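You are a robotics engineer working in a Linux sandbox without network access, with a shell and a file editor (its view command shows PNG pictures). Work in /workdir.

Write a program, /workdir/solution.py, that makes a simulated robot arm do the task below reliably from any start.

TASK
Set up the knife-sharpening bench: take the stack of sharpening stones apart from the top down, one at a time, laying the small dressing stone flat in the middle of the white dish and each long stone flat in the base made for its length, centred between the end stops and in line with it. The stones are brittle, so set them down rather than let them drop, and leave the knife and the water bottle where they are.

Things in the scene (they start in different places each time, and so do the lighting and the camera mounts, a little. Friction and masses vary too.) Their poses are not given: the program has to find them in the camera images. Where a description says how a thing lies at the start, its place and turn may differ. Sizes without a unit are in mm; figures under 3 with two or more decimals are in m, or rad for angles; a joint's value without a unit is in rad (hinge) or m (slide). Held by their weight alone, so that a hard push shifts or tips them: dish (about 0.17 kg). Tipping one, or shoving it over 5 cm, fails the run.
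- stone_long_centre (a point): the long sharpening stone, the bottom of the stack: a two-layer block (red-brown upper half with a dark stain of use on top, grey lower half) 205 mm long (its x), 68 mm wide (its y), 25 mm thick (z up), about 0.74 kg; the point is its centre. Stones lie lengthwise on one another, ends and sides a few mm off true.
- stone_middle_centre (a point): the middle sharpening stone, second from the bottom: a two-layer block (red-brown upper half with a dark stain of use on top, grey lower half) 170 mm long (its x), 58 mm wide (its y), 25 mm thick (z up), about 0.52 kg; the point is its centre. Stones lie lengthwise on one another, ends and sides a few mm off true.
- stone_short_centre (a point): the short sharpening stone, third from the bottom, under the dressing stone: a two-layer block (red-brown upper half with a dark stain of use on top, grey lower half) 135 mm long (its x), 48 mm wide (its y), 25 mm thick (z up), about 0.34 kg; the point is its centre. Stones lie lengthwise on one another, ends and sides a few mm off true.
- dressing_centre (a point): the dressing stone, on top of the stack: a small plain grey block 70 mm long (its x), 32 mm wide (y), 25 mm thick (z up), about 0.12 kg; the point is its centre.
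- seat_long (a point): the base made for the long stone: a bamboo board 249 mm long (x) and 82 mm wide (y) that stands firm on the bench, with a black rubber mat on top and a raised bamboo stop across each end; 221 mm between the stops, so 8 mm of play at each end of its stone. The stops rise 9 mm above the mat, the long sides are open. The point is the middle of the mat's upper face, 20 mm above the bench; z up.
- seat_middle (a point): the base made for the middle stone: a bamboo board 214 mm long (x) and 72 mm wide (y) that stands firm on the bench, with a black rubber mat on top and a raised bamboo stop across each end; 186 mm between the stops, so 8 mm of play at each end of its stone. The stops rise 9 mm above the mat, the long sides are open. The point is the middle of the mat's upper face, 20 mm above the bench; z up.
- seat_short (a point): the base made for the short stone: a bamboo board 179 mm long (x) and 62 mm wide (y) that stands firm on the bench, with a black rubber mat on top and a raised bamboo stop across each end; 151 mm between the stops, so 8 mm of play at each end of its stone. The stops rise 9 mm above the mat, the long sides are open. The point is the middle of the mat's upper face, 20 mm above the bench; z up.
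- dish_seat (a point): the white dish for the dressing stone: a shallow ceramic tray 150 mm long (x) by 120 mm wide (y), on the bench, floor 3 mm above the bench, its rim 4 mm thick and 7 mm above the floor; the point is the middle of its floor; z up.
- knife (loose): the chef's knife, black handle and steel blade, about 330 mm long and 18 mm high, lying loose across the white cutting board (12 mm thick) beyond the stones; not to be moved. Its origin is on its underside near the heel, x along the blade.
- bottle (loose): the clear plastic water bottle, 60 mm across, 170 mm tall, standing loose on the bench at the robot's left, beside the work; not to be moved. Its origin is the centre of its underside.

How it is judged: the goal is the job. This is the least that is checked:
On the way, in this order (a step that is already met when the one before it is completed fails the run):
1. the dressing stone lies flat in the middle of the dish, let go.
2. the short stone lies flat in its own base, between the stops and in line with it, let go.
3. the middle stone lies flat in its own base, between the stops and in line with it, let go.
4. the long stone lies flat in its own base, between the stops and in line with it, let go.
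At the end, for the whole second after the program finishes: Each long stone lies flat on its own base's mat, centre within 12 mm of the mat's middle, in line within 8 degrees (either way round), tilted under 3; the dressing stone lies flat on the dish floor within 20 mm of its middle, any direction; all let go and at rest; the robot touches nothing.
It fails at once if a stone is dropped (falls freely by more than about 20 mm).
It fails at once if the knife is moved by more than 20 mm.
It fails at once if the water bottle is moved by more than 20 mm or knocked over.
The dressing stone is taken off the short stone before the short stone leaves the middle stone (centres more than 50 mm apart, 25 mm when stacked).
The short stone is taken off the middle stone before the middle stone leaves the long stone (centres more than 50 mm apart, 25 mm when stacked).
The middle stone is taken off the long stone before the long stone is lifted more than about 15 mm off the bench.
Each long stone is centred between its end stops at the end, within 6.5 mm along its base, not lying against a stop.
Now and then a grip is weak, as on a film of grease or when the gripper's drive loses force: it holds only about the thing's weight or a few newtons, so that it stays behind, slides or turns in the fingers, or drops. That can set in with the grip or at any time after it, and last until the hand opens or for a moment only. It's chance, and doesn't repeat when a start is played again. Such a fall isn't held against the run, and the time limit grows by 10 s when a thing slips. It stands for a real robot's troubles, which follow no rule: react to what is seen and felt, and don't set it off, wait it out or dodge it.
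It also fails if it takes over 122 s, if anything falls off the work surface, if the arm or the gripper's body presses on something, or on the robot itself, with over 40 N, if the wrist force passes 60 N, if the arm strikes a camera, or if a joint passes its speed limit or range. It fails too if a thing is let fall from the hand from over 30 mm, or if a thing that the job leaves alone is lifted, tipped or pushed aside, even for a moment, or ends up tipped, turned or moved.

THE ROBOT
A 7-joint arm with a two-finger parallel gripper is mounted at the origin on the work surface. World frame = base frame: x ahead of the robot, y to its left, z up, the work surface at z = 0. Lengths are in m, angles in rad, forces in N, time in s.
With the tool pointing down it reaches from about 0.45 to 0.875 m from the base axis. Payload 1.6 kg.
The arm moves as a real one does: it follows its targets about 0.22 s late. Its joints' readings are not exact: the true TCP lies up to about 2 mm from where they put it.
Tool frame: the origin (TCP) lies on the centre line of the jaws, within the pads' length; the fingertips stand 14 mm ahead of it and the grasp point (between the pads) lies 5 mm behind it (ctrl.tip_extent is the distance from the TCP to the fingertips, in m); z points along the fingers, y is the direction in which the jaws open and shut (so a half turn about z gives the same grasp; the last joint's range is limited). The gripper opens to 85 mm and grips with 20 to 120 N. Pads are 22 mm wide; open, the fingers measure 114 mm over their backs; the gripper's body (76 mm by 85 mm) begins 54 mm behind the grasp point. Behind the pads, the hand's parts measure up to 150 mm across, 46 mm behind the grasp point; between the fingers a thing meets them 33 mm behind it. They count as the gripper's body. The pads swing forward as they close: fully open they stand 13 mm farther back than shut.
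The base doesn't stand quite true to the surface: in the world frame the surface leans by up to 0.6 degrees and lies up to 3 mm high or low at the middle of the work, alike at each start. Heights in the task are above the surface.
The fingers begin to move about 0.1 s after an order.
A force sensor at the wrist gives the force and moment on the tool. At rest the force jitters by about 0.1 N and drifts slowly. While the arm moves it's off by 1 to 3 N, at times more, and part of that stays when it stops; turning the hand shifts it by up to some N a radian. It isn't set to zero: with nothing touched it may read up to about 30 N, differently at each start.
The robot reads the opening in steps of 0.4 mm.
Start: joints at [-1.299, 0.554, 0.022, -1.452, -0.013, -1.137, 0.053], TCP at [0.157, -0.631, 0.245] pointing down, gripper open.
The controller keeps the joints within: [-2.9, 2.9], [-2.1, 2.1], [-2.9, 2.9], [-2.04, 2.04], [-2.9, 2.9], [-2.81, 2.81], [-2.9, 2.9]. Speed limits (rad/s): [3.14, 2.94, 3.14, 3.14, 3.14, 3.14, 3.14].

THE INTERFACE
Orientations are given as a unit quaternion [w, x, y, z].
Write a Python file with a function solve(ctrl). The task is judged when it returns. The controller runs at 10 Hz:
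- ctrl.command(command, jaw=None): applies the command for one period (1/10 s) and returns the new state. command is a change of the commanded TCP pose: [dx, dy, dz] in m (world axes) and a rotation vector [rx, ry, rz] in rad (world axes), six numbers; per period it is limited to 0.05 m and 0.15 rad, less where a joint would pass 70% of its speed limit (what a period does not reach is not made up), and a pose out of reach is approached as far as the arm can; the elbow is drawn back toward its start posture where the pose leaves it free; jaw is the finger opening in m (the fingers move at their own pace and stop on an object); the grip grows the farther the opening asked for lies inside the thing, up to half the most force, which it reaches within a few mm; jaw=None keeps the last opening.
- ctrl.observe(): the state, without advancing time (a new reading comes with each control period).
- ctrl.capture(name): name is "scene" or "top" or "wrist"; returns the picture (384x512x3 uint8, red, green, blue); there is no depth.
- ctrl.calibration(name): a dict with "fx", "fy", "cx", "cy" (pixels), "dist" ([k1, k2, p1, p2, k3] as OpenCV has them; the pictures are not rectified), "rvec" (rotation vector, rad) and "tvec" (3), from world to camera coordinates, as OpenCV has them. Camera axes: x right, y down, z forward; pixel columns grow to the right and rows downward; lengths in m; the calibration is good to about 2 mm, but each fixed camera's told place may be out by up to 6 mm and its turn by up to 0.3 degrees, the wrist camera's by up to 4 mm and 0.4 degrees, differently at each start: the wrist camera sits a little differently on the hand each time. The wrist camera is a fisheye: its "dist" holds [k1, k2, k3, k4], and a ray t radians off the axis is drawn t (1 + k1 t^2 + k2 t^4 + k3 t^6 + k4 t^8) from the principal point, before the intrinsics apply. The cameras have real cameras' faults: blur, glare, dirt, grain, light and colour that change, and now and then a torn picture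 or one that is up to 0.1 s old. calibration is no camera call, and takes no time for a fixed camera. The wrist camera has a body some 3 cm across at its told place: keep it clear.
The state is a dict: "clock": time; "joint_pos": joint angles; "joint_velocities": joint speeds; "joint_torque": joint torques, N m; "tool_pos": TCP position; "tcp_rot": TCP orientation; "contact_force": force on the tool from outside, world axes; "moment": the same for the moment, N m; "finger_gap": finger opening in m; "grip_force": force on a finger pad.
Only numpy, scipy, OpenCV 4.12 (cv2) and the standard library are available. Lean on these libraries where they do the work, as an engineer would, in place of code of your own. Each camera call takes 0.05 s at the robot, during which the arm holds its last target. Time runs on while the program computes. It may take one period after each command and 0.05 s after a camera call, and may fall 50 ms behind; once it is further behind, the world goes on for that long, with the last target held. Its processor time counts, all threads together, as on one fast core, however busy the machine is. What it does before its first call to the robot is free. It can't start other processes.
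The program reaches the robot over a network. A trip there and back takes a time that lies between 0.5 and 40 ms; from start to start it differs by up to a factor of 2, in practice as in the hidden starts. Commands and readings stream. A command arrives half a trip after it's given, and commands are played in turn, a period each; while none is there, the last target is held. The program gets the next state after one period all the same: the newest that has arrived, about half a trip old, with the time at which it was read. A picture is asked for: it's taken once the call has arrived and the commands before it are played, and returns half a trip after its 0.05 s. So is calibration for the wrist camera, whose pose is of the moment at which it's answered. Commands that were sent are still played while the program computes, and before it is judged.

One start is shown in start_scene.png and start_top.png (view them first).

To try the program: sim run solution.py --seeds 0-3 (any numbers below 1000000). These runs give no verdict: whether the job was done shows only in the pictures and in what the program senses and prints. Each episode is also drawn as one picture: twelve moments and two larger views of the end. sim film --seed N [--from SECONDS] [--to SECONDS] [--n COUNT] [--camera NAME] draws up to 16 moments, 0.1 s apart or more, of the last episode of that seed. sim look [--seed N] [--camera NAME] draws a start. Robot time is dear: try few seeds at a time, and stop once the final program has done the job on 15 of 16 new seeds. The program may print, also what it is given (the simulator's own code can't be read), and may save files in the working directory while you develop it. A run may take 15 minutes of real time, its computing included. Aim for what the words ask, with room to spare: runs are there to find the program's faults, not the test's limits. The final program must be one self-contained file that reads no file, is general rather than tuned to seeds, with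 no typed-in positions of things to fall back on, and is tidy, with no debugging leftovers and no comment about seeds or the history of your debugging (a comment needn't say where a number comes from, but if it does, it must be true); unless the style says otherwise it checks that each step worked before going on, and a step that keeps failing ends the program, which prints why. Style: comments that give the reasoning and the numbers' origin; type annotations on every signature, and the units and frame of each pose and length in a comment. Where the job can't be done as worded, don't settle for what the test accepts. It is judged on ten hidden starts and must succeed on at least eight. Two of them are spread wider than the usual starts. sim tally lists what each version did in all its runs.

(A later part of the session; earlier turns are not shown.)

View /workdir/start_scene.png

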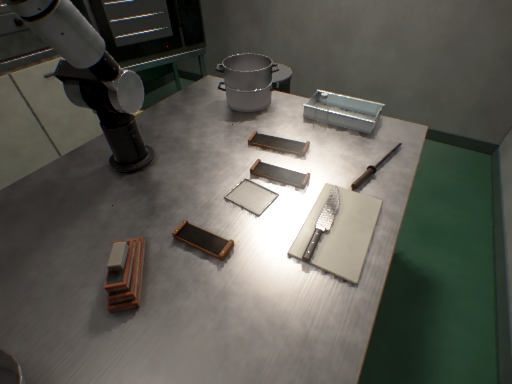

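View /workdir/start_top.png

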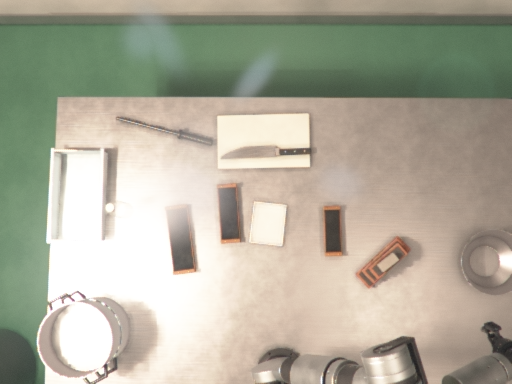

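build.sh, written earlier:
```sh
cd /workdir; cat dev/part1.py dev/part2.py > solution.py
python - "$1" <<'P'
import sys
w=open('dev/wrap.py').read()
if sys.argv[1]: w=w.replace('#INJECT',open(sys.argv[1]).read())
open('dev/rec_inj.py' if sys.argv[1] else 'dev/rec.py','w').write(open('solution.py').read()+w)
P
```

```bash
cd /workdir && cat dev/part1.py
```

```bash
cd /workdir && cat dev/part2.py; cat dev/build.sh; cat dev/wrap.py
```

```text
"""Set up the knife-sharpening bench: unstack four stones into their dish and bases.

The fixed top camera gives the rough layout. It may be over a centimetre out, more than the 8 mm
of play between a base's stops, so every grasp and set-down is aimed with the wrist camera: box
models of the things are fitted to the edges in its pictures, in one Kalman filter that also
learns the cameras' mounting errors and the lean of the bench. Each stone is looked at before it
is gripped, in the hand, and after it is let go; one that has slipped, fallen or ended up off
centre is found again and gripped anew.

Units are m, rad, N and s. Poses are in the world (robot base) frame unless a comment says
otherwise. A thing's own frame has x along its length, y across it and z up.
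"""
from __future__ import annotations

import copy
import itertools
from dataclasses import dataclass
from typing import Any, Callable, Iterator, Sequence

import cv2
import numpy as np
from scipy.ndimage import gaussian_filter1d, maximum_filter1d, uniform_filter1d
from scipy.spatial.transform import Rotation

cv2.setNumThreads(1)  # all threads' time is charged to the robot's clock, so more gain nothing

Array = np.ndarray
MM = 1e-3
DEG = np.pi / 180

# Sizes from the task: length and width in m, in the thing's own frame.
STONE_SIZES = {"dressing": (0.070, 0.032), "short": (0.135, 0.048),
               "middle": (0.170, 0.058), "long": (0.205, 0.068)}  # from the top down
BASE_SIZES = {"short": (0.179, 0.062), "middle": (0.214, 0.072), "long": (0.249, 0.082)}
DISH_SIZE = (0.150, 0.120)
THICKNESS = 0.025  # m, of every stone
MAT_HEIGHT, STOP_RISE, STOP_LENGTH = 0.020, 0.009, 0.014  # m
DISH_FLOOR, DISH_RISE, DISH_WALL = 0.003, 0.007, 0.004  # m
BOTTLE_RADIUS, BOTTLE_HEIGHT = 0.030, 0.170  # m
FULL_GAP = 0.085  # m, the jaws wide open
# Not given in the task but measured in wrist close-ups, m.
MAT_INSET = 0.004  # from the board's long sides
STAIN_INSET = (0.0062, 0.0043)  # from a stone's ends and sides
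CAP_RADIUS = 0.015  # of the bottle

# How a surface looks whatever the light: darker than its neighbours, red-brown, or neither.
PLAIN, DARK, RED = 0, 1, 2
HAND = -1  # edges that border on the hand are not used


class Failure(Exception):
    """A step kept failing; the message says which and why."""


# ---------------------------------------------------------------------------------- geometry

@dataclass(frozen=True)
class Pose:
    """A frame in its parent frame: origin p (m) and axes R (columns)."""
    p: Array
    R: Array

    @staticmethod
    def at(x: float = 0.0, y: float = 0.0, z: float = 0.0, yaw: float = 0.0) -> Pose:
        """An upright frame at (x, y, z) m of its parent, turned by yaw rad."""
        return Pose(np.array([x, y, z], float), turn([0, 0, yaw]))

    def __matmul__(self, child: Pose) -> Pose:
        return Pose(self.p + self.R @ child.p, self.R @ child.R)

    def inv(self) -> Pose:
        return Pose(-self.R.T @ self.p, self.R.T)

    def apply(self, points: Array) -> Array:
        """Points (m) of this frame in the parent frame."""
        return points @ self.R.T + self.p

    def nudged(self, step: Array) -> Pose:
        """Shifted by step[:3] (m) and turned in place by step[3:] (rad), in the parent's axes."""
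        return Pose(self.p + step[:3], turn(step[3:]) @ self.R)

    def raised(self, height: float) -> Pose:
        """Shifted by height (m) along the parent's z."""
        return Pose(self.p + [0, 0, height], self.R)

    @property
    def yaw(self) -> float:
        """Heading of the x axis in the parent frame, rad."""
        return float(np.arctan2(self.R[1, 0], self.R[0, 0]))


def turn(rotvec: Sequence[float] | Array) -> Array:
    """The matrix of a rotation vector (rad)."""
    return cv2.Rodrigues(np.asarray(rotvec, float))[0]


def rotvec_of(matrix: Array) -> Array:
    """The rotation vector (rad) of a matrix."""
    return Rotation.from_matrix(matrix).as_rotvec()


def rolled(angle: float) -> Pose:
    """A frame turned by angle (rad) about its parent's x axis."""
    return Pose(np.zeros(3), turn([angle, 0, 0]))


def pitched(angle: float) -> Pose:
    """A frame turned by angle (rad) about its parent's y axis."""
    return Pose(np.zeros(3), turn([0, angle, 0]))


def separation(a: Pose, b: Pose) -> float:
    """How far apart two poses put a point 0.1 m off their origins (a stone's end), in m."""
    return float(np.hypot(np.linalg.norm(a.p - b.p), 0.1 * np.linalg.norm(rotvec_of(a.R @ b.R.T))))


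def unit(vectors: Array) -> Array:
    return vectors / np.maximum(np.linalg.norm(vectors, axis=-1, keepdims=True), 1e-12)


def box(length: float, width: float, z0: float, z1: float, x: float = 0.0, y: float = 0.0) -> Array:
    """Low and high corner of a box centred on (x, y); m, in the frame of the thing it is part of."""
    return np.array([[x - length / 2, y - width / 2, z0], [x + length / 2, y + width / 2, z1]])


def grid(length: float, width: float, spacing: float) -> Array:
    """Points (m) at most spacing apart that cover a rectangle about the origin, in the plane z = 0."""
    x, y = (np.linspace(-side / 2, side / 2, int(side / spacing) + 2) for side in (length, width))
    return np.array(list(itertools.product(x, y, [0.0])))


class Body:
    """A rigid thing modelled as boxes, with points sampled along the boxes' edges."""

    def __init__(self, name: str, parts: Sequence[tuple[Array, int]] = (),
                 edge_error: float = 0.35, spacing: float = 5 * MM) -> None:
        self.name = name
        self.boxes = np.array([part for part, _ in parts]).reshape(-1, 2, 3)  # m, own frame
        self.looks = np.array([look for _, look in parts], int)
        self.edge_error = edge_error  # pixels by which a whole edge may seem out of place
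        self.pose = Pose.at()  # world frame
        rows = []
        for edge, (corners, axis, i, j) in enumerate(
                itertools.product(self.boxes, range(3), (0, 1), (0, 1))):
            start, end = corners[:, axis]
            if end - start < 4 * spacing:  # too short to show as a line
                continue
            # The corners are left out: blur rounds them off.
            for along in np.linspace(start, end, int((end - start) / spacing) + 1)[1:-1]:
                point = np.roll([along, corners[i, (axis + 1) % 3], corners[j, (axis + 2) % 3]], axis)
                rows.append([*point, *np.eye(3)[axis], edge])
        table = np.array(rows).reshape(-1, 7)
        self.points, self.tangents, self.edges = table[:, :3], table[:, 3:6], table[:, 6].astype(int)

    def cast(self, origins: Array, rays: Array) -> tuple[Array, Array]:
        """Distance (m; inf for a miss) and look of what unit rays meet first; world frame."""
        start = np.atleast_2d(self.pose.inv().apply(origins)).T[:, None, :]
        slope = 1 / ((rays @ self.pose.R).T[:, None, :] + 1e-12)
        low = (self.boxes[:, 0].T[:, :, None] - start) * slope
        high = (self.boxes[:, 1].T[:, :, None] - start) * slope
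        enter, leave = np.minimum(low, high).max(0), np.maximum(low, high).min(0)
        distance = np.where((enter <= leave) & (leave > 0), enter, np.inf)
        return distance.min(0), self.looks[distance.argmin(0)]


def make_stone(name: str) -> Body:
    """A stone, with its origin at its centre."""
    length, width = STONE_SIZES[name]
    top = THICKNESS / 2
    if name == "dressing":
        return Body("dressing stone", [(box(length, width, -top, top), PLAIN)], edge_error=0.8)
    stain = box(length - 2 * STAIN_INSET[0], width - 2 * STAIN_INSET[1], top, top + 0.1 * MM)
    return Body(f"{name} stone", [(box(length, width, -top, 0), PLAIN),
                                  (box(length, width, 0, top), RED), (stain, DARK)])


def make_base(name: str) -> Body:
    """A base, with its origin in the middle of the mat's upper face."""
    length, width = BASE_SIZES[name]
    under_mat = -2 * MM  # the mat's thickness is a guess; it hardly shows
    stops = [(box(STOP_LENGTH, width, under_mat, STOP_RISE, x=side * (length - STOP_LENGTH) / 2), RED)
             for side in (-1, 1)]
    mat = box(length - 2 * STOP_LENGTH, width - 2 * MAT_INSET, under_mat, 0)
    return Body(f"{name} base", [(box(length, width, -MAT_HEIGHT, under_mat), RED), (mat, DARK), *stops])


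def make_dish() -> Body:
    """The dish, with its origin in the middle of its floor."""
    length, width = DISH_SIZE
    parts = [box(length - 2 * DISH_WALL, width - 2 * DISH_WALL, -DISH_FLOOR, 0)]
    for side in (-1, 1):
        parts.append(box(DISH_WALL, width, -DISH_FLOOR, DISH_RISE, x=side * (length - DISH_WALL) / 2))
        parts.append(box(length, DISH_WALL, -DISH_FLOOR, DISH_RISE, y=side * (width - DISH_WALL) / 2))
    return Body("dish", [(part, PLAIN) for part in parts], edge_error=1.2)


def tip_reach(gap: float) -> float:
    """How far the fingertips stand ahead of the TCP (m) with the jaws gap (m) apart.

    The task gives 14 mm shut and 13 mm less fully open; the pads swing on an arc in between.
    """
    return 0.014 - 0.013 * (gap / FULL_GAP) ** 2.5


def make_pads() -> Body:
    """The outer 16 mm of the open pads, which the wrist camera sees clear; origin at the TCP."""
    # As they look in wrist pictures, where the bright bench eats half a mm into their outline.
    tip, gap, thickness = tip_reach(FULL_GAP) - 0.5 * MM, FULL_GAP + MM, 6.8 * MM
    parts = [(box(0.0215, thickness, tip - 0.016, tip, y=side * (gap + thickness) / 2), DARK)
             for side in (-1, 1)]
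    return Body("pads", parts, edge_error=0.4, spacing=1.5 * MM)


def make_hand(tcp: Pose, gap: float, whole: bool = True) -> Body:
    """What the hand hides, with the TCP at tcp (world) and the jaws gap (m) apart.

    The boxes (m, tool frame) cover its outline in wrist pictures, with a few mm to spare. Unless
    whole, only the fingers above and behind the pads' tips are given.
    """
    tip = tip_reach(gap)
    parts = [box(0.080, 0.095, -0.30, -0.089)] if whole else []
    for side in (-1, 1):
        parts += [box(0.024, 0.009, tip - 0.04, tip - 0.014, y=side * (gap / 2 + 0.004)),
                  box(0.014, 0.008, tip - 0.04, tip - 0.003, y=side * (gap / 2 + 0.012))]
        if whole:
            parts += [box(0.027, 0.013, tip - 0.04, tip + 0.002, y=side * (gap / 2 + 0.004)),
                      box(0.034, 0.032, tip - 0.08, tip - 0.035, y=side * (gap / 2 + 0.020)),
                      box(0.042, 0.026, tip - 0.09, tip - 0.054, y=side * (gap / 4 + 0.018))]
    hand = Body("hand")
    hand.boxes, hand.looks, hand.pose = np.array(parts), np.full(len(parts), HAND), tcp
    return hand


# ---------------------------------------------------------------------------------- pictures

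class View:
    """A picture, the calibration it was taken with and the hand that may be in the way."""

    def __init__(self, camera: str, image: Array, calibration: dict[str, Any], hand: Body) -> None:
        self.camera, self.image, self.hand = camera, image, hand
        # The camera's frame in the world, as told.
        self.told = Pose(np.asarray(calibration["tvec"], float), turn(calibration["rvec"])).inv()
        self.focal = np.array([calibration["fx"], calibration["fy"]])
        self.centre = np.array([calibration["cx"], calibration["cy"]])
        self.dist = np.asarray(calibration["dist"], float)
        # The grey bench fills the middle of every picture, so its colour is the light's.
        light = np.median(image[96:288:4, 128:384:4].reshape(-1, 3), axis=0) + 1
        balanced = image.astype(np.float32) * (light.mean() / light).astype(np.float32)
        luma = balanced @ np.float32([0.299, 0.587, 0.114])
        self.luma_red = np.dstack([luma, balanced[..., 0] - luma])
        self.novel = np.ones_like(luma)  # a search sets this to 0 along the edges of known things

    def pixels(self, points: Array) -> Array:
        """Where points (m, camera frame) are drawn.

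        Written out because OpenCV's projectors also work out Jacobians, at many times the cost.
        """
        x, y, z = np.moveaxis(points, -1, 0)
        if self.camera == "wrist":
            radius = np.hypot(x, y) + 1e-12
            angle = np.arctan2(radius, z)
            scale = angle * np.polyval([*self.dist[3::-1], 1], angle ** 2) / radius
            drawn = [x * scale, y * scale]
        else:
            k1, k2, p1, p2, k3 = self.dist
            x, y = x / np.maximum(z, MM), y / np.maximum(z, MM)
            r2 = x * x + y * y
            scale = np.polyval([k3, k2, k1, 1], r2)
            drawn = [x * scale + 2 * p1 * x * y + p2 * (r2 + 2 * x * x),
                     y * scale + 2 * p2 * x * y + p1 * (r2 + 2 * y * y)]
        return np.stack(drawn, -1) * self.focal + self.centre

    def shows(self, pixels: Array) -> Array:
        """Which pixels lie inside the picture and, for the fisheye, inside its dark rim."""
        inside = np.all((pixels > 2) & (pixels < np.array(self.image.shape[1::-1]) - 3), axis=-1)
        if self.camera == "wrist":
            inside &= np.linalg.norm(pixels - self.centre, axis=-1) < 1.4 * self.focal[0]
        return inside


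@dataclass
class Edges:
    """A body's edge points that should show in a picture, and what is found across them."""
    jacobian: Array  # pixels across the edge per unit of (body's, camera's) state
    response: Array  # per point and offset: how much the picture looks like that edge there
    novel: Array  # per point and offset: 0 where a known thing has an edge, else 1
    ids: Array  # which of the body's edges each point lies on
    pixels: Array


STEP = 0.5  # pixels between the offsets at which an edge is looked for
WEAK_EDGE = 0.03  # relative contrast per pixel: about three times the pictures' grain


# ---------------------------------------------------------------------------------- estimation

class World:
    """The poses of all things and the cameras' mounting errors, with their joint covariance.

    Each has six states: a shift (m) and a turn (rad). They are in world axes for a thing, and in
    the told camera frame for a mount, whose pose is the true camera frame in the told one.
    """

    def __init__(self) -> None:
        self.bench = Body("bench")
        self.stack = Body("stack")  # where the stones would lie if they were stacked true
        self.mounts = {camera: Body(camera) for camera in ("top", "scene", "wrist")}
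        self.stones = {name: make_stone(name) for name in STONE_SIZES}
        self.seats = {"dressing": make_dish(), **{name: make_base(name) for name in BASE_SIZES}}
        self.pads = make_pads()
        self.bodies = [self.bench, self.stack, self.pads, *self.mounts.values(),
                       *self.stones.values(), *self.seats.values()]
        self.located: list[Body] = []  # the things that can hide one another
        self.bottle: Array | None = None  # x, y in m, world frame
        self.cov = np.zeros((6 * len(self.bodies),) * 2)
        self.rng = np.random.default_rng(0)
        # Standard deviations are about half the task's bounds.
< truncated lines 318-558 >
....inv(information)) @ root.T
        return share

    def refit(self, view: View, stone: Body) -> bool:
        """Fit a stone that should lie about as estimated; true if it does.

        Lifting another off it may have dragged it. A doubtful fit is tried again from farther out.
        """
        before, fits = self.save(), []
        for shift, angle in ((1.5, 1), (5, 3), (5, 3)):  # mm and degrees
            self.doubt(stone, shift * MM, angle * DEG)
            fits.append((self.fit([view], stone), self.save()))
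            if fits[-1][0] >= 0.85:
                return True
            self.restore(before)
        share, state = max(fits, key=lambda each: each[0])
        if share >= 0.72:  # fits to the wrong edges find up to two thirds
            self.restore(state)
        return share >= 0.72


def nearest_peaks(response: Array, expected: Array) -> tuple[Array, Array]:
    """Offset (pixels) and height of each row's best peak near its expected offset; 0 high if none."""
    reach, rows = response.shape[1] // 2, np.arange(len(response))
    left, middle, right = response[:, :-2], response[:, 1:-1], response[:, 2:]
    away = STEP * np.arange(1 - reach, reach) - expected[:, None]
    merit = np.where((middle >= left) & (middle > right) & (middle > 0) & (abs(away) < 2.5),
                     middle * np.exp(-away ** 2 / 2), 0)
    peak = merit.argmax(1)
    left, middle, right, any_found = (each[rows, peak] for each in (left, middle, right, merit > 0))
    fraction = 0.5 * (left - right) / np.minimum(left - 2 * middle + right, -1e-9)  # parabola's top
    return np.where(any_found, STEP * (peak + 1 - reach + fraction), expected), middle * any_found


# ---------------------------------------------------------------------------------- rough search

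CELL = 0.004  # m per cell of a plan: about one pixel of the top camera


class Plan:
    """A horizontal grid onto which pictures are redrawn, to search them for rectangles."""

    def __init__(self, world: World, centre: Array, half_size: tuple[float, float]) -> None:
        """centre (x, y) and half_size are in m, world frame."""
        self.world, self.centre = world, np.asarray(centre, float)
        x, y = (CELL * np.arange(-round(half / CELL), round(half / CELL) + 1) for half in half_size)
        self.xy = np.stack(np.meshgrid(x, y), -1) + self.centre

    def redraw(self, view: View, height: float) -> tuple[Array, Array, Array]:
        """Brightness, redness and weight (0 if unseen) of the plane height (m) above the bench.

        The first two are relative to the bench around, which takes out glare and tint.
        """
        eye = self.world.eye(view)
        points = np.dstack([self.xy, np.full(self.xy.shape[:2], self.world.bench.pose.p[2] + height)])
        pixels = view.pixels(eye.inv().apply(points))
        drawn = cv2.remap(view.image, np.float32(pixels), None, cv2.INTER_LINEAR,
                          borderMode=cv2.BORDER_REPLICATE)
        ratio = (drawn + np.float32(8)) / (cv2.medianBlur(drawn, 51) + np.float32(8))
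        rays = unit(points[::3, ::3] - eye.p)
        clear = np.isinf(view.hand.cast(eye.p, rays.reshape(-1, 3))[0]).reshape(rays.shape[:2])
        clear = cv2.resize(cv2.erode(np.uint8(clear), None), drawn.shape[1::-1]) > 0
        weight = cv2.remap(view.novel, np.float32(pixels), None, cv2.INTER_LINEAR) * (clear & view.shows(pixels))
        return np.log(ratio.mean(2)), ratio[..., 0] - ratio[..., 1:].mean(2), weight

    def scan(self, layers: Array, rate: Callable[[Array, float], list[Array]],
             allowed: Array, count: int) -> list[list[tuple[float, Array]]]:
        """Turn the layers through half a turn, rating every cell at each yaw, and list the best.

        rate(turned layers, yaw) gives one map per kind of thing, whose length runs along the rows.
        For each kind the result lists (score, spot): x, y (m) and yaw (rad), world frame.
        """
        rows, columns = allowed.shape
        best, yaws = None, None
        for yaw in np.arange(-90, 90, 5) * DEG:
            cos, sin = abs(np.cos(yaw)), abs(np.sin(yaw))
            size = np.array([columns * cos + rows * sin, columns * sin + rows * cos]).astype(int)
            warp = cv2.getRotationMatrix2D(((columns - 1) / 2, (rows - 1) / 2), yaw / DEG, 1)
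            warp[:, 2] += (size - [columns, rows]) / 2
            maps = np.array([cv2.warpAffine(each, warp, (columns, rows), flags=cv2.WARP_INVERSE_MAP | cv2.INTER_LINEAR)
                             for each in rate(cv2.warpAffine(layers, warp, tuple(size)), yaw)])
            if best is None:
                best, yaws = maps, np.full(maps.shape, yaw)
            yaws[maps > best] = yaw
            best = np.maximum(best, maps)
        lists = []
        for score, yaw in zip(np.where(allowed, best, -np.inf), yaws):
            lists.append([])
            for _ in range(count):
                cell = np.unravel_index(score.argmax(), score.shape)
                lists[-1].append((float(score[cell]), np.append(self.xy[cell], yaw[cell])))
                score[np.linalg.norm(self.xy - self.xy[cell], axis=-1) < 0.03] = -np.inf
        return lists

    def within_reach(self) -> Array:
        """The cells that the arm can work at, generously: the task gives 0.45 to 0.875 m."""
        radius = np.linalg.norm(self.xy, axis=-1)
        return (radius > 0.35) & (radius < 0.9)


def cells(length: float) -> int:
    """The odd number of cells nearest to length (m)."""
    return 2 * round((length / CELL - 1) / 2) + 1


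def total(layer: Array, size: tuple[int, int]) -> Array:
    """The sum over a rectangle of cells centred on each cell."""
    return cv2.boxFilter(layer, -1, size, normalize=False)


def likeness(layer: Array, rectangles: Sequence[tuple[float, float, float]], grain: float) -> Array:
    """Correlation of a layer with nested rectangles (length, width in m, weight) on a narrow margin.

    The margin is narrow, 12 mm, because the next thing may stand only 30 mm away. `grain` keeps
    faint patterns from scoring.
    """
    window = (cells(rectangles[0][0]) + 6, cells(rectangles[0][1]) + 6)
    pattern, product = np.zeros(window), 0
    for length, width, weight in rectangles:
        i, j = (window[0] - cells(length)) // 2, (window[1] - cells(width)) // 2
        pattern[i:-i, j:-j] += weight
        product = product + weight * total(layer, (cells(length), cells(width)))
    mean, square = cv2.blur(layer, window), cv2.blur(layer * layer, window)
    return ((product / pattern.size - float(pattern.mean()) * mean)
            / (float(pattern.std()) * np.sqrt(abs(square - mean * mean) + grain ** 2)))


def find_layout(plan: Plan, views: Sequence[View]) -> dict[str, Array]:
    """Rough spots (x, y in m, yaw in rad; world) of the three bases and the stack."""
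    layers = np.zeros((*plan.xy.shape[:2], 3), np.float32)
    weights = np.full_like(layers, 1e-3)
    for view in views:
        luma, red, shown = plan.redraw(view, MAT_HEIGHT)
        _, high_red, high_shown = plan.redraw(view, 2 * THICKNESS)
        weight = np.dstack([shown, shown, high_shown])
        layers += weight * np.dstack([luma, red, high_red])
        weights += weight

    def rate(turned: Array, yaw: float) -> list[Array]:
        luma, red, high_red = cv2.split(turned)
        maps = []
        for length, width in BASE_SIZES.values():  # a dark mat in a red-brown frame
            mat = (length - 2 * STOP_LENGTH, width - 2 * MAT_INSET)
            maps.append((likeness(luma, [(length, width, -0.4), (*mat, -0.6)], 0.03)
                         + likeness(red, [(length, width, 1), (mat[0], mat[1] - 0.004, -1)], 0.01)) / 2)
        # The stack is red-brown too, but with the pale dressing stone where a base is darkest.
        long, dressing = STONE_SIZES["long"], STONE_SIZES["dressing"]
        maps.append(0.7 * likeness(high_red, [(*long, 1), (0.11, 0.034, -1)], 0.01)
                    + 0.3 * likeness(luma, [(*long, -1), (*dressing, 1.5)], 0.03))
        return maps

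    candidates = plan.scan(layers / weights, rate, plan.within_reach(), 6)
    # The bases are much alike, so take the best way to give each thing a place of its own.
    apart = (choice for choice in itertools.product(*candidates)
             if all(np.linalg.norm(a[1][:2] - b[1][:2]) > 0.07 for a, b in itertools.combinations(choice, 2)))
    choice = max(apart, key=lambda each: sum(score for score, _ in each), default=None)
    if choice is None:
        raise Failure("the bases and the stack do not show in the pictures")
    return {name: spot for name, (_, spot) in zip([*BASE_SIZES, "stack"], choice)}


def pooled_edges(plan: Plan, views: Sequence[View], height: float) -> Array:
    """The pictures' edges on the plane height (m) above the bench, as vectors at twice their angle.

    Doubling the angle makes a step up and a step down count alike: white or grey things may be
    brighter or darker than the bench. Glare falls elsewhere in each picture, hence the pooling.
    """
    pooled, weights = np.zeros(plan.xy.shape, np.float32), np.full(plan.xy.shape[:2], 0.5, np.float32)
    for view in views:
        luma, red, weight = plan.redraw(view, height)
        slopes = [cv2.Sobel(layer, -1, 1, 0, scale=1 / 8) + 1j * cv2.Sobel(layer, -1, 0, 1, scale=1 / 8)
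                  for layer in (luma, red)]
        doubled = sum(each ** 2 for each in slopes) / (sum(abs(each) ** 2 for each in slopes) + WEAK_EDGE ** 2)
        pooled += np.dstack([doubled.real, doubled.imag]) * weight[..., None]
        weights += weight
    return pooled / weights[..., None]


def find_bottle(plan: Plan, views: Sequence[View], allowed: Array) -> Array | None:
    """Where (x, y in m, world) the clear bottle stands, by the round outline of its cap."""
    x, y = np.meshgrid(*[CELL * np.arange(-6, 7)] * 2)
    ring = np.exp(-((np.hypot(x, y) - CAP_RADIUS) / CELL) ** 2) * np.exp(2j * np.arctan2(y, x))
    ring /= abs(ring).sum()
    cosines, sines = cv2.split(pooled_edges(plan, views, BOTTLE_HEIGHT))
    # A disc has edges in all directions, so it shows in both; a corner or a line in only one.
    score = np.minimum(cv2.filter2D(cosines, -1, ring.real), cv2.filter2D(sines, -1, ring.imag)) * allowed
    DEBUG.append(score)
    return plan.xy[np.unravel_index(score.argmax(), score.shape)] if score.max() > 0.1 else None


def find_outlines(plan: Plan, views: Sequence[View], height: float,
                  sizes: Sequence[tuple[float, float]], allowed: Array,
                  count: int) -> list[list[tuple[float, Array]]]:
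    """The likeliest spots of rectangles (length, width in m) height (m) above the bench."""

    def rate(turned: Array, yaw: float) -> list[Array]:
        crosswise = turned @ np.float32([np.cos(2 * yaw), np.sin(2 * yaw)])
        maps = []
        for length, width in sizes:
            ends, flanks = cv2.blur(crosswise, (3, cells(width))), cv2.blur(-crosswise, (cells(length), 3))
            sides = np.array([np.roll(each, sign * round(span / 2 / CELL), axis) for sign in (-1, 1)
                              for each, span, axis in ((ends, length, 1), (flanks, width, 0))])
            maps.append((sides.mean(0) + sides.min(0)) / 2)  # two or three sides are not enough
        return maps

    return plan.scan(pooled_edges(plan, views, height), rate, allowed, count)


def find_stone(world: World, views: Sequence[View], name: str, radius: float) -> bool:
    """Search for a stone within radius (m) of its estimate, however it lies; true if found.

    Outlines at several heights suggest poses. Each is fitted with all six degrees of freedom, and
    the one that best explains the edges that no known thing accounts for wins.
    """
    stone, (length, width) = world.stones[name], STONE_SIZES[name]
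    expected, unchanged = stone.pose, world.save()
    world.located = world.others(stone)
    views = [world.with_known_edges_masked(view) for view in views]
    plan = Plan(world, expected.p[:2], (radius + length / 2 + 0.015,) * 2)
    allowed = np.linalg.norm(plan.xy - plan.centre, axis=-1) < radius
    bench, bases = world.bench.pose.p[2], [world.seats[each] for each in BASE_SIZES]
    highest = world.terrain(grid(2 * radius, 2 * radius, 0.02) + expected.p, world.located).max() - bench

    def misfit(pose: Pose) -> float:
        """By how much (m) the stone at pose (world) would float, or be sunk into a base or the bench.

        Loose things may have been knocked out of its way.
        """
        return max(world.gap_under(stone, pose), -world.gap_under(stone, pose, bases), 0)

    suggested = []
    for top in np.arange(THICKNESS, max(highest + THICKNESS, width) + 0.006, 0.0125):
        flat, on_edge = find_outlines(plan, views, top, [(length, width), (length, THICKNESS)], allowed, 2)
        for outlines, roll, tall in ((flat, 0, THICKNESS), (on_edge, np.pi / 2, width)):
            suggested += [(score, Pose.at(x, y, bench + top - tall / 2, yaw) @ rolled(roll))
                          for score, (x, y, yaw) in outlines]
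    guesses = [expected]
    for _, pose in sorted(suggested, key=lambda each: -each[0]):
        if (len(guesses) < 7 and all(separation(pose, other) > 0.015 for other in guesses)
                and misfit(pose) < 0.022):  # m; a tilted stone's level outline is that far out
            guesses.append(pose)
    before = world.save()

    def attempt(guess: Pose, shift: float, roll: float) -> tuple[float, Pose]:
        """The merit and pose (world) of a fit from guess, unsure by shift (m) and roll (rad)."""
        world.restore(before)
        world.reset(stone, guess, [shift] * 3 + [roll, roll / 2, roll / 3], on=world.bench)
        world.fit(views, stone, enough=0)
        return world.evidence(views, stone) - max(0, misfit(stone.pose) - 4 * MM) / 0.03, stone.pose

    tried = sorted((attempt(guess, 6 * MM, 12 * DEG) for guess in guesses), key=lambda each: -each[0])
    if tried[0][0] < 0.75:  # only a stone with its red border and stain in sight scores more
        # An outline tells neither a steep lean nor which face is up: try those on the best two.
        for (_, pose), angle in itertools.product(tried[:2], (0, -30, 30, 90, 180, 270)):
            guess = pose @ rolled(angle * DEG)
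            if name != "dressing" or angle < 180:  # its opposite faces are alike
                lift = -world.gap_under(stone, guess) if angle % 180 == 90 else 0
                tried.append(attempt(guess.raised(lift), 5 * MM, 10 * DEG))
    merit, _ = attempt(max(tried, key=lambda each: each[0])[1], 2 * MM, 4 * DEG)
    DEBUG.append((merit, tried, guesses))
    if merit < (0.08 if name == "dressing" else 0.2):
        world.restore(unchanged)
        return False
    gap = world.gap_under(stone, stone.pose)
    if abs(gap) < 5 * MM:  # what it rests on gives its height better than the pictures do
        stone.pose = stone.pose.raised(-gap)
    return True


DEBUG = []
```

```text


# ---------------------------------------------------------------------------------- motion

PERIOD = 0.1  # s per command
DOWNWARD = rolled(np.pi)  # the tool frame in an upright frame at the TCP
ACCELERATION = 1.0  # m/s^2 at most: adds only a tenth of a stone's weight to the load on the grip
TURN_RATE = 1.2  # rad/s at most, under the interface's 1.5
EASY_REACH = 0.47  # m from the base axis; nearer in, the elbow has to swing out sideways
BUMP_FORCE = 20.0  # N: well over a stone's weight (7 N) and the sensor's errors, half of what fails
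WEAK_GRIP = 30.0  # N on a pad, half of what a sound grip gives


class Mishap(Exception):
    """Something went wrong that another try may put right."""


def ease(fraction: Array) -> Array:
    """Rises smoothly from 0 to 1; its greatest slope is 1.5 and its greatest curvature 6."""
    fraction = np.clip(fraction, 0, 1)
    return fraction * fraction * (3 - 2 * fraction)


def route(start: Pose, end: Pose, speed: float) -> list[Pose]:
    """TCP poses (world), one a period, from start to end at up to speed (m/s).

    The way is straight, which keeps it back from the knife, but bows outward where it would cut
    inside the arm's reach. The hand never turns through yaw = pi, past the last joint's range.
    """
    # Yaw, and the lean from straight down as a rotation vector.
    first, last = (np.r_[pose.yaw, rotvec_of(turn([0, 0, -pose.yaw]) @ pose.R @ DOWNWARD.R.T)]
                   for pose in (start, end))
    distance = 1.05 * np.linalg.norm(end.p - start.p)  # with room for the bow
    duration = max(1.5 * distance / speed, np.sqrt(6 * distance / ACCELERATION),
                   1.5 * np.linalg.norm(last - first) / TURN_RATE)
    count = max(2, int(np.ceil(duration / PERIOD)))
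    done = ease(np.arange(1, count + 1) / count)
    points = start.p + done[:, None] * (end.p - start.p)
    radius, ends = np.hypot(*points.T[:2]), [np.hypot(*pose.p[:2]) for pose in (start, end)]
    to_arc = np.interp(done, [0, 1], ends) - radius
    short = np.interp(done, [0, 1], np.minimum(ends, EASY_REACH)) - radius
    bow = np.clip(np.max(short / (to_arc + 1e-6)), 0, 1)  # the share of a full arc that is needed
    points[:, :2] *= (1 + bow * to_arc / radius)[:, None]
    return [Pose(point, turn([0, 0, yaw]) @ turn(lean)) @ DOWNWARD
            for point, (yaw, *lean) in zip(points, first + done[:, None] * (last - first))]


class Arm:
    """Moves the hand through absolute poses (TCP, world frame) and watches force and grip."""

    def __init__(self, ctrl: Any) -> None:
        self.ctrl = ctrl
        self.state = ctrl.observe()
        self.target = self.tcp  # the pose last commanded
        self.jaw = FULL_GAP  # m, the opening last commanded
        self.held_gap: float | None = None  # m, the opening on the stone in the hand
        self.grip_forces: list[float] = []  # N, read since that stone was gripped
        self.force_zero = np.array(self.state["contact_force"])  # N, world axes

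    @property
    def tcp(self) -> Pose:
        """The pose (world) that the joints report."""
        w, x, y, z = self.state["tcp_rot"]
        return Pose(np.array(self.state["tool_pos"]), Rotation.from_quat([x, y, z, w]).as_matrix())

    @property
    def force(self) -> Array:
        """The change in the force from outside since the hand last settled (N, world axes)."""
        return self.state["contact_force"] - self.force_zero

    @property
    def gap(self) -> float:
        """The jaws' opening, m."""
        return float(self.state["finger_gap"])

    @property
    def grip_wavered(self) -> bool:
        """Whether the held stone may have moved: a sound grip's force keeps within 3 N."""
        return bool(np.ptp(self.grip_forces) > 3.0)

    def step(self, pose: Pose) -> None:
        """Command pose (world) for one period; a stone that has left the hand is a mishap."""
        change = np.r_[pose.p - self.target.p, rotvec_of(pose.R @ self.target.R.T)]
        self.state, self.target = self.ctrl.command(change, self.jaw), pose
        if self.held_gap is None:
            return
        self.grip_forces.append(self.state["grip_force"])
        # With nothing between them the jaws close on, or the pads bear no load at all.
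        if self.gap < self.held_gap - 6 * MM or max(self.grip_forces[-2:]) < 0.05:
            self.held_gap = None
            raise Mishap("it slipped out of the fingers")

    def follow(self, poses: Sequence[Pose], limit: float = BUMP_FORCE) -> None:
        """Command the poses (world) in turn; on a force over limit (N), back off."""
        for pose in poses:
            self.step(pose)
            if np.linalg.norm(self.force) > limit:
                self.step(self.tcp.nudged(np.r_[3 * MM * unit(self.force), 0, 0, 0]))
                raise Mishap("the hand bumped into something")

    def move(self, goal: Pose, speed: float, limit: float = BUMP_FORCE) -> None:
        """Head for goal (world) at up to speed (m/s); returns while the arm is still catching up."""
        self.follow(route(self.target, goal, speed), limit)

    def settle(self, limit: float = BUMP_FORCE) -> None:
        """Wait until the hand stands still, make up what the controller left out, zero the force.

        A force over limit (N) meanwhile is a mishap.
        """
        goal = self.target
        for _ in range(4):
            for waited in range(15):
                before = self.tcp
                self.follow([self.target], limit)
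                if waited >= 2 and separation(before, self.tcp) < 0.6 * MM:
                    break
            if separation(goal, self.tcp) < 2.5 * MM:  # the joints stop up to 1.5 mm short as it is
                self.force_zero = np.array(self.state["contact_force"])
                return
            self.target = self.tcp
            if self.force[2] > 4.0:  # N; it is held up, and insisting would only press harder
                raise Mishap("the hand bumped into something")
            self.move(goal, 0.08, limit)
        self.target = self.tcp
        raise Mishap(f"the arm cannot reach {np.round(goal.p, 3)}")

    def creep(self, poses: Sequence[Pose], threshold: float) -> bool:
        """Command closely spaced poses (world) until threshold (N) pushes up; true if it did.

        Contact is stiff, some 13 N/mm, and the arm runs on for its lag of 0.22 s, so steps of 1 mm
        press with about 25 N and steps of 0.5 mm with half that, until the last ones are taken back.
        """
        passed = [self.target] * 3
        for pose in [*poses, poses[-1], poses[-1]]:
            self.step(pose)
            if self.force[2] > threshold:
                self.step(passed[-3])
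                return True
            passed.append(pose)
        return False

    def set_jaw(self, opening: float) -> None:
        """Ask for opening (m) and wait until the fingers have stopped."""
        self.jaw = opening
        for waited in range(15):
            before = self.gap
            self.step(self.target)
            if waited >= 2 and abs(self.gap - before) < 0.5 * MM:
                return

    def squeeze(self, width: float) -> None:
        """Close on a stone width (m) wide, slowly at the last: at full pace it gets a 30 N jolt."""
        for inside in (-3, -2, 0, 2, 4):
            self.jaw = width - inside * MM
            # The pads tip forward as they squeeze; rising a little keeps them from pressing down.
            self.step(self.target.raised(0.3 * MM if inside >= 0 else 0))
        self.set_jaw(max(0, width - 0.012))

    def let_go(self, spare: float) -> None:
        """Open the jaws by spare (m), little enough to touch nothing beside the stone."""
        self.held_gap = None
        self.set_jaw(min(FULL_GAP, self.gap + spare))

    def view(self, camera: str) -> View:
        """The median of three pictures, which is free of tears and has less grain."""
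        a, b, c = (self.ctrl.capture(camera) for _ in range(3))
        image = np.maximum(np.minimum(a, b), np.minimum(np.maximum(a, b), c))
        calibration = self.ctrl.calibration(camera)
        self.state = self.ctrl.observe()
        return View(camera, image, calibration, make_hand(self.tcp, self.gap))


# ---------------------------------------------------------------------------------- planning

KNIFE_HEIGHT = 0.030  # m: the board's 12 mm and the knife's 18; stones are carried over no less
CARRY_CLEARANCE = 0.020  # m under a carried stone: little, so that it does not fall far if it slips
FREE_SPEED, CARRY_SPEED, LIFT_SPEED, NEAR_SPEED = 0.55, 0.33, 0.12, 0.06  # m/s
WRIST_OFFSET = 0.294  # m behind the TCP, from a fit to the joint readings


def working_yaw(pose: Pose) -> float:
    """The hand's yaw (rad, world) in line with a thing at pose (world).

    Of the two it is the one that faces outward, which keeps the last joint well inside its range.
    """
    outward = np.arctan2(pose.p[1], pose.p[0]) / 3
    return float(outward + (pose.yaw - outward + np.pi / 2) % np.pi - np.pi / 2)


def facing_out(pose: Pose) -> Pose:
    """pose (world), turned end for end if need be, so that its x axis has the working yaw."""
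    return pose if np.cos(pose.yaw - working_yaw(pose)) > 0 else pose @ Pose.at(yaw=np.pi)


def quarter_turns(pose: Pose) -> int:
    """Quarter turns about its length that bring pose's z axis nearest to its parent's; odd: on edge."""
    return int(np.argmax([(pose @ rolled(k * np.pi / 2)).R[2, 2] for k in range(4)]))


def can_lean(tcp: Pose) -> bool:
    """Whether the hand's lean at tcp (world) keeps the wrist where the elbow can fold to.

    Near the bench that is no closer than about 0.42 m to the base axis.
    """
    wrist = tcp.apply(np.array([0, 0, -WRIST_OFFSET]))
    return bool(np.hypot(*wrist[:2]) > min(0.42, np.hypot(*tcp.p[:2]) - 0.015))


def hand_outline(gap: float) -> Array:
    """Points (m, tool frame) where the hand would first touch something, jaws gap (m) apart.

    The sizes are the task's, with a millimetre or two to spare.
    """
    tip, pad = tip_reach(gap), gap / 2
    # Half-spans along x and y, and z: pad, finger, link, knuckle, body, and on up to the wrist.
    rings = [(0.012, pad + 0.001, tip), (0.012, pad + 0.009, tip), (0.009, pad + 0.016, tip - 0.006),
             (0.016, pad + 0.022, tip - 0.033), (0.020, 0.065 + 0.011 * gap / FULL_GAP, -0.051),
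             (0.040, 0.044, -0.059), (0.045, 0.045, -0.13), (0.045, 0.045, -0.2), (0.05, 0.05, -WRIST_OFFSET)]
    points = [[along * x, side * y, z] for x, y, z in rings for along in (-1, 0, 1) for side in (-1, 1)]
    camera = grid(0.034, 0.034, 0.04) + [0.071, -0.018, -0.112]  # under its told place
    return np.vstack([points, camera])


def room(world: World, stone: Body, tcp: Pose, gaps: Sequence[float]) -> tuple[float, float]:
    """The hand's clearance (m) over other things and beside the bottle, at tcp (world) and gaps (m)."""
    points = tcp.apply(np.vstack([hand_outline(gap) for gap in gaps]))
    return (float((points[:, 2] - world.terrain(points, world.others(stone))).min()),
            float(world.bottle_gap(points[points[:, 2] < BOTTLE_HEIGHT + 0.01]).min(initial=np.inf)))


def hand_for(rest: Pose, hold: Pose, length: float) -> Pose:
    """The TCP pose (world) that puts a stone, length (m) long and held at hold (tool), at rest (world).

    If the stone has swung and the hand cannot lean far enough to level it, one end touches first.
    """
    tcp = rest @ hold.inv()
    options = [rest.nudged(np.r_[0, 0, length / 2 * abs(np.sin(left)), left * tcp.R[:, 1]]) @ hold.inv()
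               for left in -np.arcsin(tcp.R[2, 0]) * np.linspace(0, 1, 5)]
    return next(filter(can_lean, options), options[-1])


@dataclass
class Release:
    """Where and how to let go of a stone."""
    tcp: Pose  # world frame, as the stone touches down
    spare: float  # m by which the jaws open
    rest: Pose  # world frame, of the stone once it lies
    support: Body


def plan_release(world: World, name: str, hold: Pose) -> Release:
    """How to lay down a stone that is held at hold (tool frame)."""
    length, width = STONE_SIZES[name]
    turns = quarter_turns(DOWNWARD @ hold)
    if hold.R[0, 0] < 0:  # count its length the hand's way
        hold, turns = hold @ Pose.at(yaw=np.pi), -turns % 4
    if turns % 2 == 0:
        seat = world.seats[name]
        flat = facing_out(seat.pose) @ Pose.at(z=THICKNESS / 2) @ rolled(turns * np.pi / 2)
        return Release(hand_for(flat, hold, length), 0.012, flat, seat)
    # A stone that fell on its edge is set down on a long corner, leaning past its balance, and
    # lowered off the withdrawing finger. A base lifts this clear enough for the leaning hand. The
    # corner goes well inside the mat, as it slides outward; the next grip centres the stone.
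    lean, releases = np.arctan2(width, THICKNESS) - 14 * DEG, []
    for base, flip in itertools.product(BASE_SIZES, (0, np.pi)) if name == "dressing" else [(name, 0)]:
        held = hold @ rolled(flip)
        side = np.sign((DOWNWARD @ held).R[1, 2])  # the way its upper face looks
        flat = facing_out(world.seats[base].pose) @ Pose.at(y=-side * width / 4, z=THICKNESS / 2)
        corner = Pose.at(y=side * width / 2, z=-THICKNESS / 2)
        tcp = flat @ corner @ rolled(-side * lean) @ corner.inv() @ held.inv()
        releases.append(Release(tcp, 0.005, flat, world.seats[base]))
    return max(releases, key=lambda each: min(room(world, world.stones[name], each.tcp, [THICKNESS])))


@dataclass
class Grasp:
    """Where and how to take a stone."""
    tcp: Pose  # world frame
    width: float  # m, of the stone between the pads
    opening: float  # m, of the jaws on the way in


def plan_grasp(world: World, name: str) -> Grasp:
    """The deepest, most central grasp across a stone that leaves the hand room, here and at its seat.

    On the stack the first choice will mostly do; the rest are for the bottle or a fallen stone.
    """
    stone, (length, width), height = world.stones[name], STONE_SIZES[name], THICKNESS
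    turns = quarter_turns(stone.pose)
    if turns % 2:
        width, height = height, width
    frame = facing_out(stone.pose @ rolled(turns * np.pi / 2))
    level = np.arctan2(frame.R[2, 0], frame.R[2, 2])  # the pitch that takes out the stone's own
    # Each choice is a cost and a value: the pads' depth on the stone (m), the offset along it (m),
    # the jaws' spare opening (m) and the hand's pitch on the stone (rad).
    depths = [(0, 0.0205), (1, 0.017), (2, 0.014), (4, 0.011), (7, 0.008), (11, 0.0055), (15, 0.004)]
    offsets = [((abs(x) / 0.012) ** 1.5, x) for x in np.array([0, 12, -12, 25, -25, 40, -40, 52, -52]) * MM
               if abs(x) < length / 2 - 0.015]
    spares = [(0, 0.030), (0.5, 0.018), (1.5, 0.012), (3, 0.007)]
    pitches = [(0, 0.0), (2, level)] if abs(level) > 3 * DEG else [(0, 0.0)]
    best, least = None, 45.0  # the cost beyond which it is not worth trying
    for choice in sorted(itertools.product(depths, offsets, spares, pitches),
< truncated lines 303-444 >
...tr, view: View | None, lost: bool) -> View:
        """Fit a stone where it should be or, if it is lost or not there, search for it.

        view is a wrist picture from where the hand stands, if there is one; one is returned.
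        """
        world, stone = self.world, self.world.stones[name]
        view = view or self.look_at(stone.pose)
        if not lost and world.refit(view, stone):
            return view
        views = [view, self.arm.view("scene")]
        for aside, radius in ((0.07, 0.1), (-0.1, 0.2)):
            views.append(self.look_at(stone.pose, aside))
            if find_stone(world, views, name, radius):
                break
        else:
            raise Failure(f"the {stone.name} cannot be found")
        # It may have knocked loose things on its way down; seated stones are then checked again.
        for other, body in [*world.stones.items(), ("dressing", world.seats["dressing"])]:
            if lost and body is not stone and np.linalg.norm(body.pose.p - stone.pose.p) < 0.15:
                world.doubt(body, 5 * MM, 3 * DEG)
                world.fit(views, body, enough=0.75)
                if other not in self.to_do:
                    self.to_do.append(other)
        return views[-1]

    def is_seated(self, name: str, view: View, strict: bool) -> bool:
        """Whether a stone lies in its seat, within 55% of the task's tolerances if strict, else 85%."""
        stone, seat = self.world.stones[name], self.world.seats[name]
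        if np.linalg.norm(stone.pose.p - seat.pose.p) > 0.04:
            return False
        self.world.fit([view], seat, enough=0.6)
        local, share = seat.pose.inv() @ stone.pose, 0.55 if strict else 0.85
        x, y, z = local.p
        # One picture tells the tilt poorly, but a tilted stone also stands high, on a stop or the rim.
        if z > THICKNESS / 2 + 3 * MM or abs(local.R[2, 2]) < np.cos((12 if name == "dressing" else 4) * DEG):
            return False
        if name == "dressing":
            return bool(np.hypot(x, y) < share * 0.020)
        return bool(abs(x) < share * 0.0065 and np.hypot(x, y) < share * 0.012
                    and abs(local.R[1, 0]) < np.sin(share * 8 * DEG))

    def check_hold(self, name: str, view: View) -> tuple[float, float]:
        """Update the hold from a picture; returns how far the stone has slid (m) and swung (rad)."""
        world, stone, tcp, hold = self.world, self.world.stones[name], view.hand.pose, self.hold
        if name == "dressing":  # plain grey and shaded by the hand, it shows too few edges to tell
            stone.pose = tcp @ hold
            return 0.0, 0.0
        before = world.save()

        def fitted(guess: Pose, slide: float, swing: float) -> tuple[float, float, Pose]:
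            """Evidence, share of edges found and hold (tool frame), from a guess unsure by m and rad."""
            # Between the pads it can only slide along them and swing about the jaws' axis.
            world.restore(before)
            world.reset(stone, tcp @ guess, [slide, 0.6 * MM, slide, 0.3 * DEG, swing, 0.7 * DEG], axes=tcp.R)
            share = world.fit([view], stone)
            return world.evidence([view], stone), share, tcp.inv() @ stone.pose

        evidence, share, seen = fitted(hold, 3 * MM, 3 * DEG)
        if share < 0.85 or self.arm.grip_wavered:
            guesses = [Pose(hold.p + [0, 0, 6 * MM], pitched(angle * DEG).R @ hold.R)
                       for angle in (0, -12, 12, -25, 25)]
            best = max((fitted(guess, 5 * MM, 7 * DEG) for guess in guesses), key=lambda each: each[0])
            if best[0] > evidence + 0.05 and best[1] > 0.7:
                seen = best[2]
        swung = rotvec_of(seen.R @ hold.R.T)[1]
        # A picture places the stone's end to about 3 mm; in a steady grip, ask for clearer proof.
        if abs(swung) * STONE_SIZES[name][0] / 2 < (3.5 if self.arm.grip_wavered else 9) * MM:
            swung, self.hold = 0.0, fitted(Pose(seen.p, hold.R), 2 * MM, 0.2 * DEG)[2]
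        else:
            self.hold = fitted(seen, 2 * MM, 2 * DEG)[2]
        return float(np.linalg.norm(self.hold.p - hold.p)), float(abs(swung))

    # ------------------------------------------------------------------ handling

    def seat(self, name: str, view: View | None) -> None:
        """Put a stone in its seat, and go on until it is seen to lie well there."""
        stone, lost, laid, trouble = self.world.stones[name], False, 0, ""
        for attempt in range(TRIES + 1):
            view = self.locate(name, view, lost)
            if self.is_seated(name, view, strict=laid < 2 and self.arm.state["clock"] < LATE):
                if name != "dressing" and stone.pose.R[2, 2] < 0:
                    print(f"The {stone.name} turned over as it fell, and lies grey side up.")
                return
            if attempt == TRIES:
                raise Failure(f"the {stone.name} is not seated after {TRIES} grips: {trouble}")
            last_rest = stone.pose
            try:
                self.grip(name)
                self.carry(name)
                self.lay_down(name, plan_release(self.world, name, self.hold))
                lost, laid, trouble = False, laid + 1, "it keeps lying off centre"
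            except Mishap as mishap:
                print(f"{stone.name}: {mishap}")
                # The same trouble twice suggests that the stone is not where it seemed to be.
                lost, trouble = self.recover(name, last_rest) or str(mishap) == trouble, str(mishap)
            view = None

    def grip(self, name: str) -> None:
        """Take hold of a stone, and check the grip by the jaws' opening and force."""
        arm, world, stone = self.arm, self.world, self.world.stones[name]
        grasp = plan_grasp(world, name)
        clear = grasp.tcp @ Pose.at(z=-0.027)  # the fingertips just over the stone
        overhead = clear.raised(max(0, arm.target.p[2] - clear.p[2]))
        if separation(arm.target, overhead) > 0.02:
            arm.move(overhead, CARRY_SPEED)
        arm.jaw = grasp.opening
        arm.move(clear, 0.3)
        arm.settle()
        arm.move(grasp.tcp @ Pose.at(z=-3 * MM), NEAR_SPEED, limit=10.0)
        arm.creep([grasp.tcp @ Pose.at(z=z * MM) for z in (-2, -1, 0)], threshold=4.0)
        arm.squeeze(grasp.width)
        if abs(arm.gap + MM - grasp.width) > 3 * MM:  # the pads give by about 1 mm
            if abs(arm.gap + MM + grasp.width - STONE_SIZES[name][1] - THICKNESS) < 3 * MM:
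                # It measures its other side: it lies a quarter turn from how it seemed to.
                turned = stone.pose @ rolled(np.pi / 2)
                stone.pose = turned.raised(-world.gap_under(stone, turned))
            raise Mishap(f"the jaws stopped at {arm.gap / MM:.0f} mm, not {grasp.width / MM:.0f}")
        if arm.state["grip_force"] < WEAK_GRIP:
            raise Mishap(f"the grip came to only {arm.state['grip_force']:.1f} N")
        hold = arm.tcp.inv() @ stone.pose
        self.hold = Pose(hold.p * [1, 0, 1], hold.R)  # the jaws have centred it
        arm.held_gap, arm.grip_forces = arm.gap, [arm.state["grip_force"]]

    def carry(self, name: str) -> None:
        """Lift the gripped stone, check that it hangs safely, and take it over its seat."""
        arm, world = self.arm, self.world
        way = low_road(world, name, self.hold, arm.target, plan_release(world, name, self.hold).tcp)
        arm.move(arm.target.raised(way[0].p[2] - arm.target.p[2]), LIFT_SPEED)
        slid, swung = self.check_hold(name, self.look())
        if slid > 8 * MM or swung > 10 * DEG or arm.state["grip_force"] < WEAK_GRIP:
            raise Mishap(f"it hangs badly ({slid / MM:.0f} mm, {swung / DEG:.0f} degrees, "
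                         f"{arm.state['grip_force']:.0f} N)")
        release = plan_release(world, name, self.hold)
        way = low_road(world, name, self.hold, arm.target, release.tcp)
        if way[0].p[2] > arm.target.p[2] + 4 * MM:  # it hangs lower than it did
            arm.move(way[0], LIFT_SPEED)
        arm.follow(way)
        view = self.look()
        self.check_hold(name, view)
        world.fit([view], release.support, enough=0.6)

    def lay_down(self, name: str, release: Release) -> None:
        """Lower the held stone until it is felt to rest, and let go."""
        arm = self.arm
        if separation(arm.target, release.tcp.raised(arm.target.p[2] - release.tcp.p[2])) > 5 * MM:
            arm.move(release.tcp.raised(CARRY_CLEARANCE), LIFT_SPEED, limit=10.0)  # line it up first
        # Heights in mm over the expected touch, from higher up if the stone may hang lower than known.
        start = 20 if name == "dressing" or arm.grip_wavered else 6
        heights = np.r_[np.arange(start - 1, 2.5, -1), np.arange(2.5, -9, -0.5)]
        arm.move(release.tcp.raised(start * MM), LIFT_SPEED, limit=10.0)
        arm.settle(limit=10.0)
        # 2 N is four times what the reading wanders at this pace. A weak grip may yield to less,
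        # but by the last height the stone is down in any case.
        arm.creep([release.tcp.raised(height * MM) for height in heights], threshold=2.0)
        self.hold = None
        arm.let_go(release.spare)
        self.world.reset(self.world.stones[name], release.rest,
                         [4 * MM, 3 * MM, 0.7 * MM, 0.5 * DEG, 0.5 * DEG, 2 * DEG], on=release.support)
        self.withdraw()

    def withdraw(self) -> None:
        """Back a leaning hand off along its fingers; going straight up, it would hook the stone."""
        if self.arm.target.R[2, 2] > -np.cos(8 * DEG):
            self.arm.move(self.arm.target @ Pose.at(z=-0.03), NEAR_SPEED)

    def recover(self, name: str, last_rest: Pose) -> bool:
        """Free the hand after a mishap and note where the stone should be.

        True if that is not back where it last lay, at last_rest (world), so that it may lie anyhow.
        """
        arm, world, stone = self.arm, self.world, self.world.stones[name]
        rest, moved = stone.pose, False
        if self.hold is not None:
            held = arm.tcp @ self.hold
            rest, moved = last_rest, bool(np.linalg.norm((held.p - last_rest.p)[:2]) > 0.01)
            if moved:
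                rest = Pose.at(*held.p, held.yaw) @ rolled(-quarter_turns(held) * np.pi / 2)
                rest = rest.raised(-world.gap_under(stone, rest))
        if arm.held_gap is not None:  # still in the hand: set it down where it is
            try:
                self.lay_down(name, Release(hand_for(rest, self.hold, STONE_SIZES[name][0]), 0.012, rest, world.bench))
                return moved
            except Mishap as mishap:
                print(f"{stone.name}: {mishap}")
        self.hold = None
        arm.let_go(0.02)
        self.withdraw()
        world.reset(stone, rest, [4 * MM, 4 * MM, MM, 2 * DEG, DEG, 3 * DEG], on=world.bench)
        return moved


def solve(ctrl: Any) -> None:
    """Do the job, or print why it could not be done."""
    try:
        Job(ctrl).run()
    except (Failure, Mishap) as failure:
        print(f"Stopped: {failure}.")
cd /workdir; cat dev/part1.py dev/part2.py > solution.py
python - "$1" <<'P'
import sys
w=open('dev/wrap.py').read()
if sys.argv[1]: w=w.replace('#INJECT',open(sys.argv[1]).read())
open('dev/rec_inj.py' if sys.argv[1] else 'dev/rec.py','w').write(open('solution.py').read()+w)
P


# ======== dev-only recorder
import pickle, os, traceback, time
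np.set_printoptions(precision=1, suppress=True, linewidth=200)
_solve=solve; LOG=[]; 
class Rec:
    def __init__(s,c): s.c=c; s.tip_extent=c.tip_extent
    def command(s,cmd,jaw=None):
        r=s.c.command(cmd,jaw); LOG.append(('cmd',np.array(cmd),jaw,r)); return r
    def observe(s): return s.c.observe()
    def capture(s,n): return s.c.capture(n)
    def calibration(s,n): return s.c.calibration(n)
_fit=World.fit
def fit(self,views,body,*a,**k):
    before=self.save(); r=_fit(self,views,body,*a,**k)
    LOG.append(('fit',[v.key for v in views],body.name,r,[(b.p,b.R) for b in before[0]],before[1],[b.name for b in before[2]],[(b.pose.p,b.pose.R) for b in self.bodies],a,k)); return r
World.fit=fit
_vi=View.__init__
def vi(self,camera,image,cal,hand):
    _vi(self,camera,image,cal,hand); self.key=len(LOG); LOG.append(('view',camera,image,cal,hand.pose.p,hand.pose.R,hand.boxes))
View.__init__=vi
_print=print
def print(*a):
    t=[l for l in LOG if l[0]=='cmd']; t=t[-1][3]['clock'] if t else 0
    LOG.append(('msg',t,' '.join(map(str,a)))); _print(f'[{t:5.1f}]',*a)
_fs=find_stone
def find_stone(world,views,name,*a):
    b=world.save(); LOG.append(('lost',[v.key for v in views],name,a,[(x.p,x.R) for x in b[0]],b[1],[x.name for x in b[2]]))
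    World.fit=_fit; t=time.process_time(); r=_fs(world,views,name,*a); World.fit=fit
    p=world.stones[name].pose; print('search',name,r,round(time.process_time()-t,2),'s',p.p*1e3,Rotation.from_matrix(p.R).as_euler('ZYX',degrees=True)); return r
_ch=Job.check_hold
def ch(self,name,view):
    h=self.hold; r=_ch(self,name,view)
    if r[0]>.0025 or r[1]: print(name,'hold',h.p*1e3,self.hold.p*1e3,round(r[1]/DEG,1),'g',round(self.arm.state['grip_force'],1))
    return r
Job.check_hold=ch
_is=Job.is_seated
def iss(self,name,view,strict):
    r=_is(self,name,view,strict); l=self.world.seats[name].pose.inv()@self.world.stones[name].pose
    if np.linalg.norm(l.p)<.04: print(name,'seated',r,l.p*1e3,Rotation.from_matrix(l.R).as_euler('ZYX',degrees=True),'touch',TOUCH[-1:])
    return r
Job.is_seated=iss
TOUCH=[]
_cr=Arm.creep
def cr(self,poses,threshold):
    r=_cr(self,poses,threshold)
    if len(poses)>5: TOUCH.append((r,round(float(self.tcp.p[2]-poses[-1].p[2])*1e3-8.5,1)))
    elif r: print('grasp touched',(self.tcp.p-poses[-1].p)*1e3)
    return r
Arm.creep=cr
_pg=plan_grasp
def plan_grasp(w,name):
    t=time.process_time(); g=_pg(w,name); h=g.tcp.inv()@w.stones[name].pose; d=(tip_reach(g.width)-h.p[2])*1e3+12.5; e=Rotation.from_matrix((g.tcp@DOWNWARD).R).as_euler('ZYX',degrees=True)
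    if abs(h.p[0])>.001 or abs(d-20.5)>.5 or abs(e[1:]).max()>3 or g.opening<min(.085,g.width+.029): print(name,'grasp x %.0f depth %.1f open %.0f w %.0f'%(h.p[0]*1e3,d,(g.opening-g.width)*1e3,g.width*1e3),e,round(time.process_time()-t,2))
    return g
_sv=Job.survey
def sv(self):
    r=_sv(self); w=self.world; sc=DEBUG[-1]; m=sc.copy(); j,i=np.unravel_index(m.argmax(),m.shape); m[max(0,j-10):j+10,max(0,i-10):i+10]=0
    print('bottle',None if w.bottle is None else w.bottle*1e3,'%.2f/%.2f'%(sc.max(),m.max()),'rmin',round(min(np.hypot(*b.pose.p[:2]) for b in w.located),3)); return r
Job.survey=sv
#INJECT
def solve(ctrl):
    try: _solve(Rec(ctrl))
    except Exception: _print(traceback.format_exc())
    key=f'{time.time_ns()%10**5:05d}{os.getpid()%1000:03d}'
    _print('lowfits',' '.join(f"{l[2][:3]}{l[2].split()[-1][0]}:{l[3]:.2f}" for l in LOG if l[0]=='fit' and l[3]<.8)[:500],end=' '); _print('log',key)
    pickle.dump(LOG,open(f'data/r_{key}.pkl','wb'))
```

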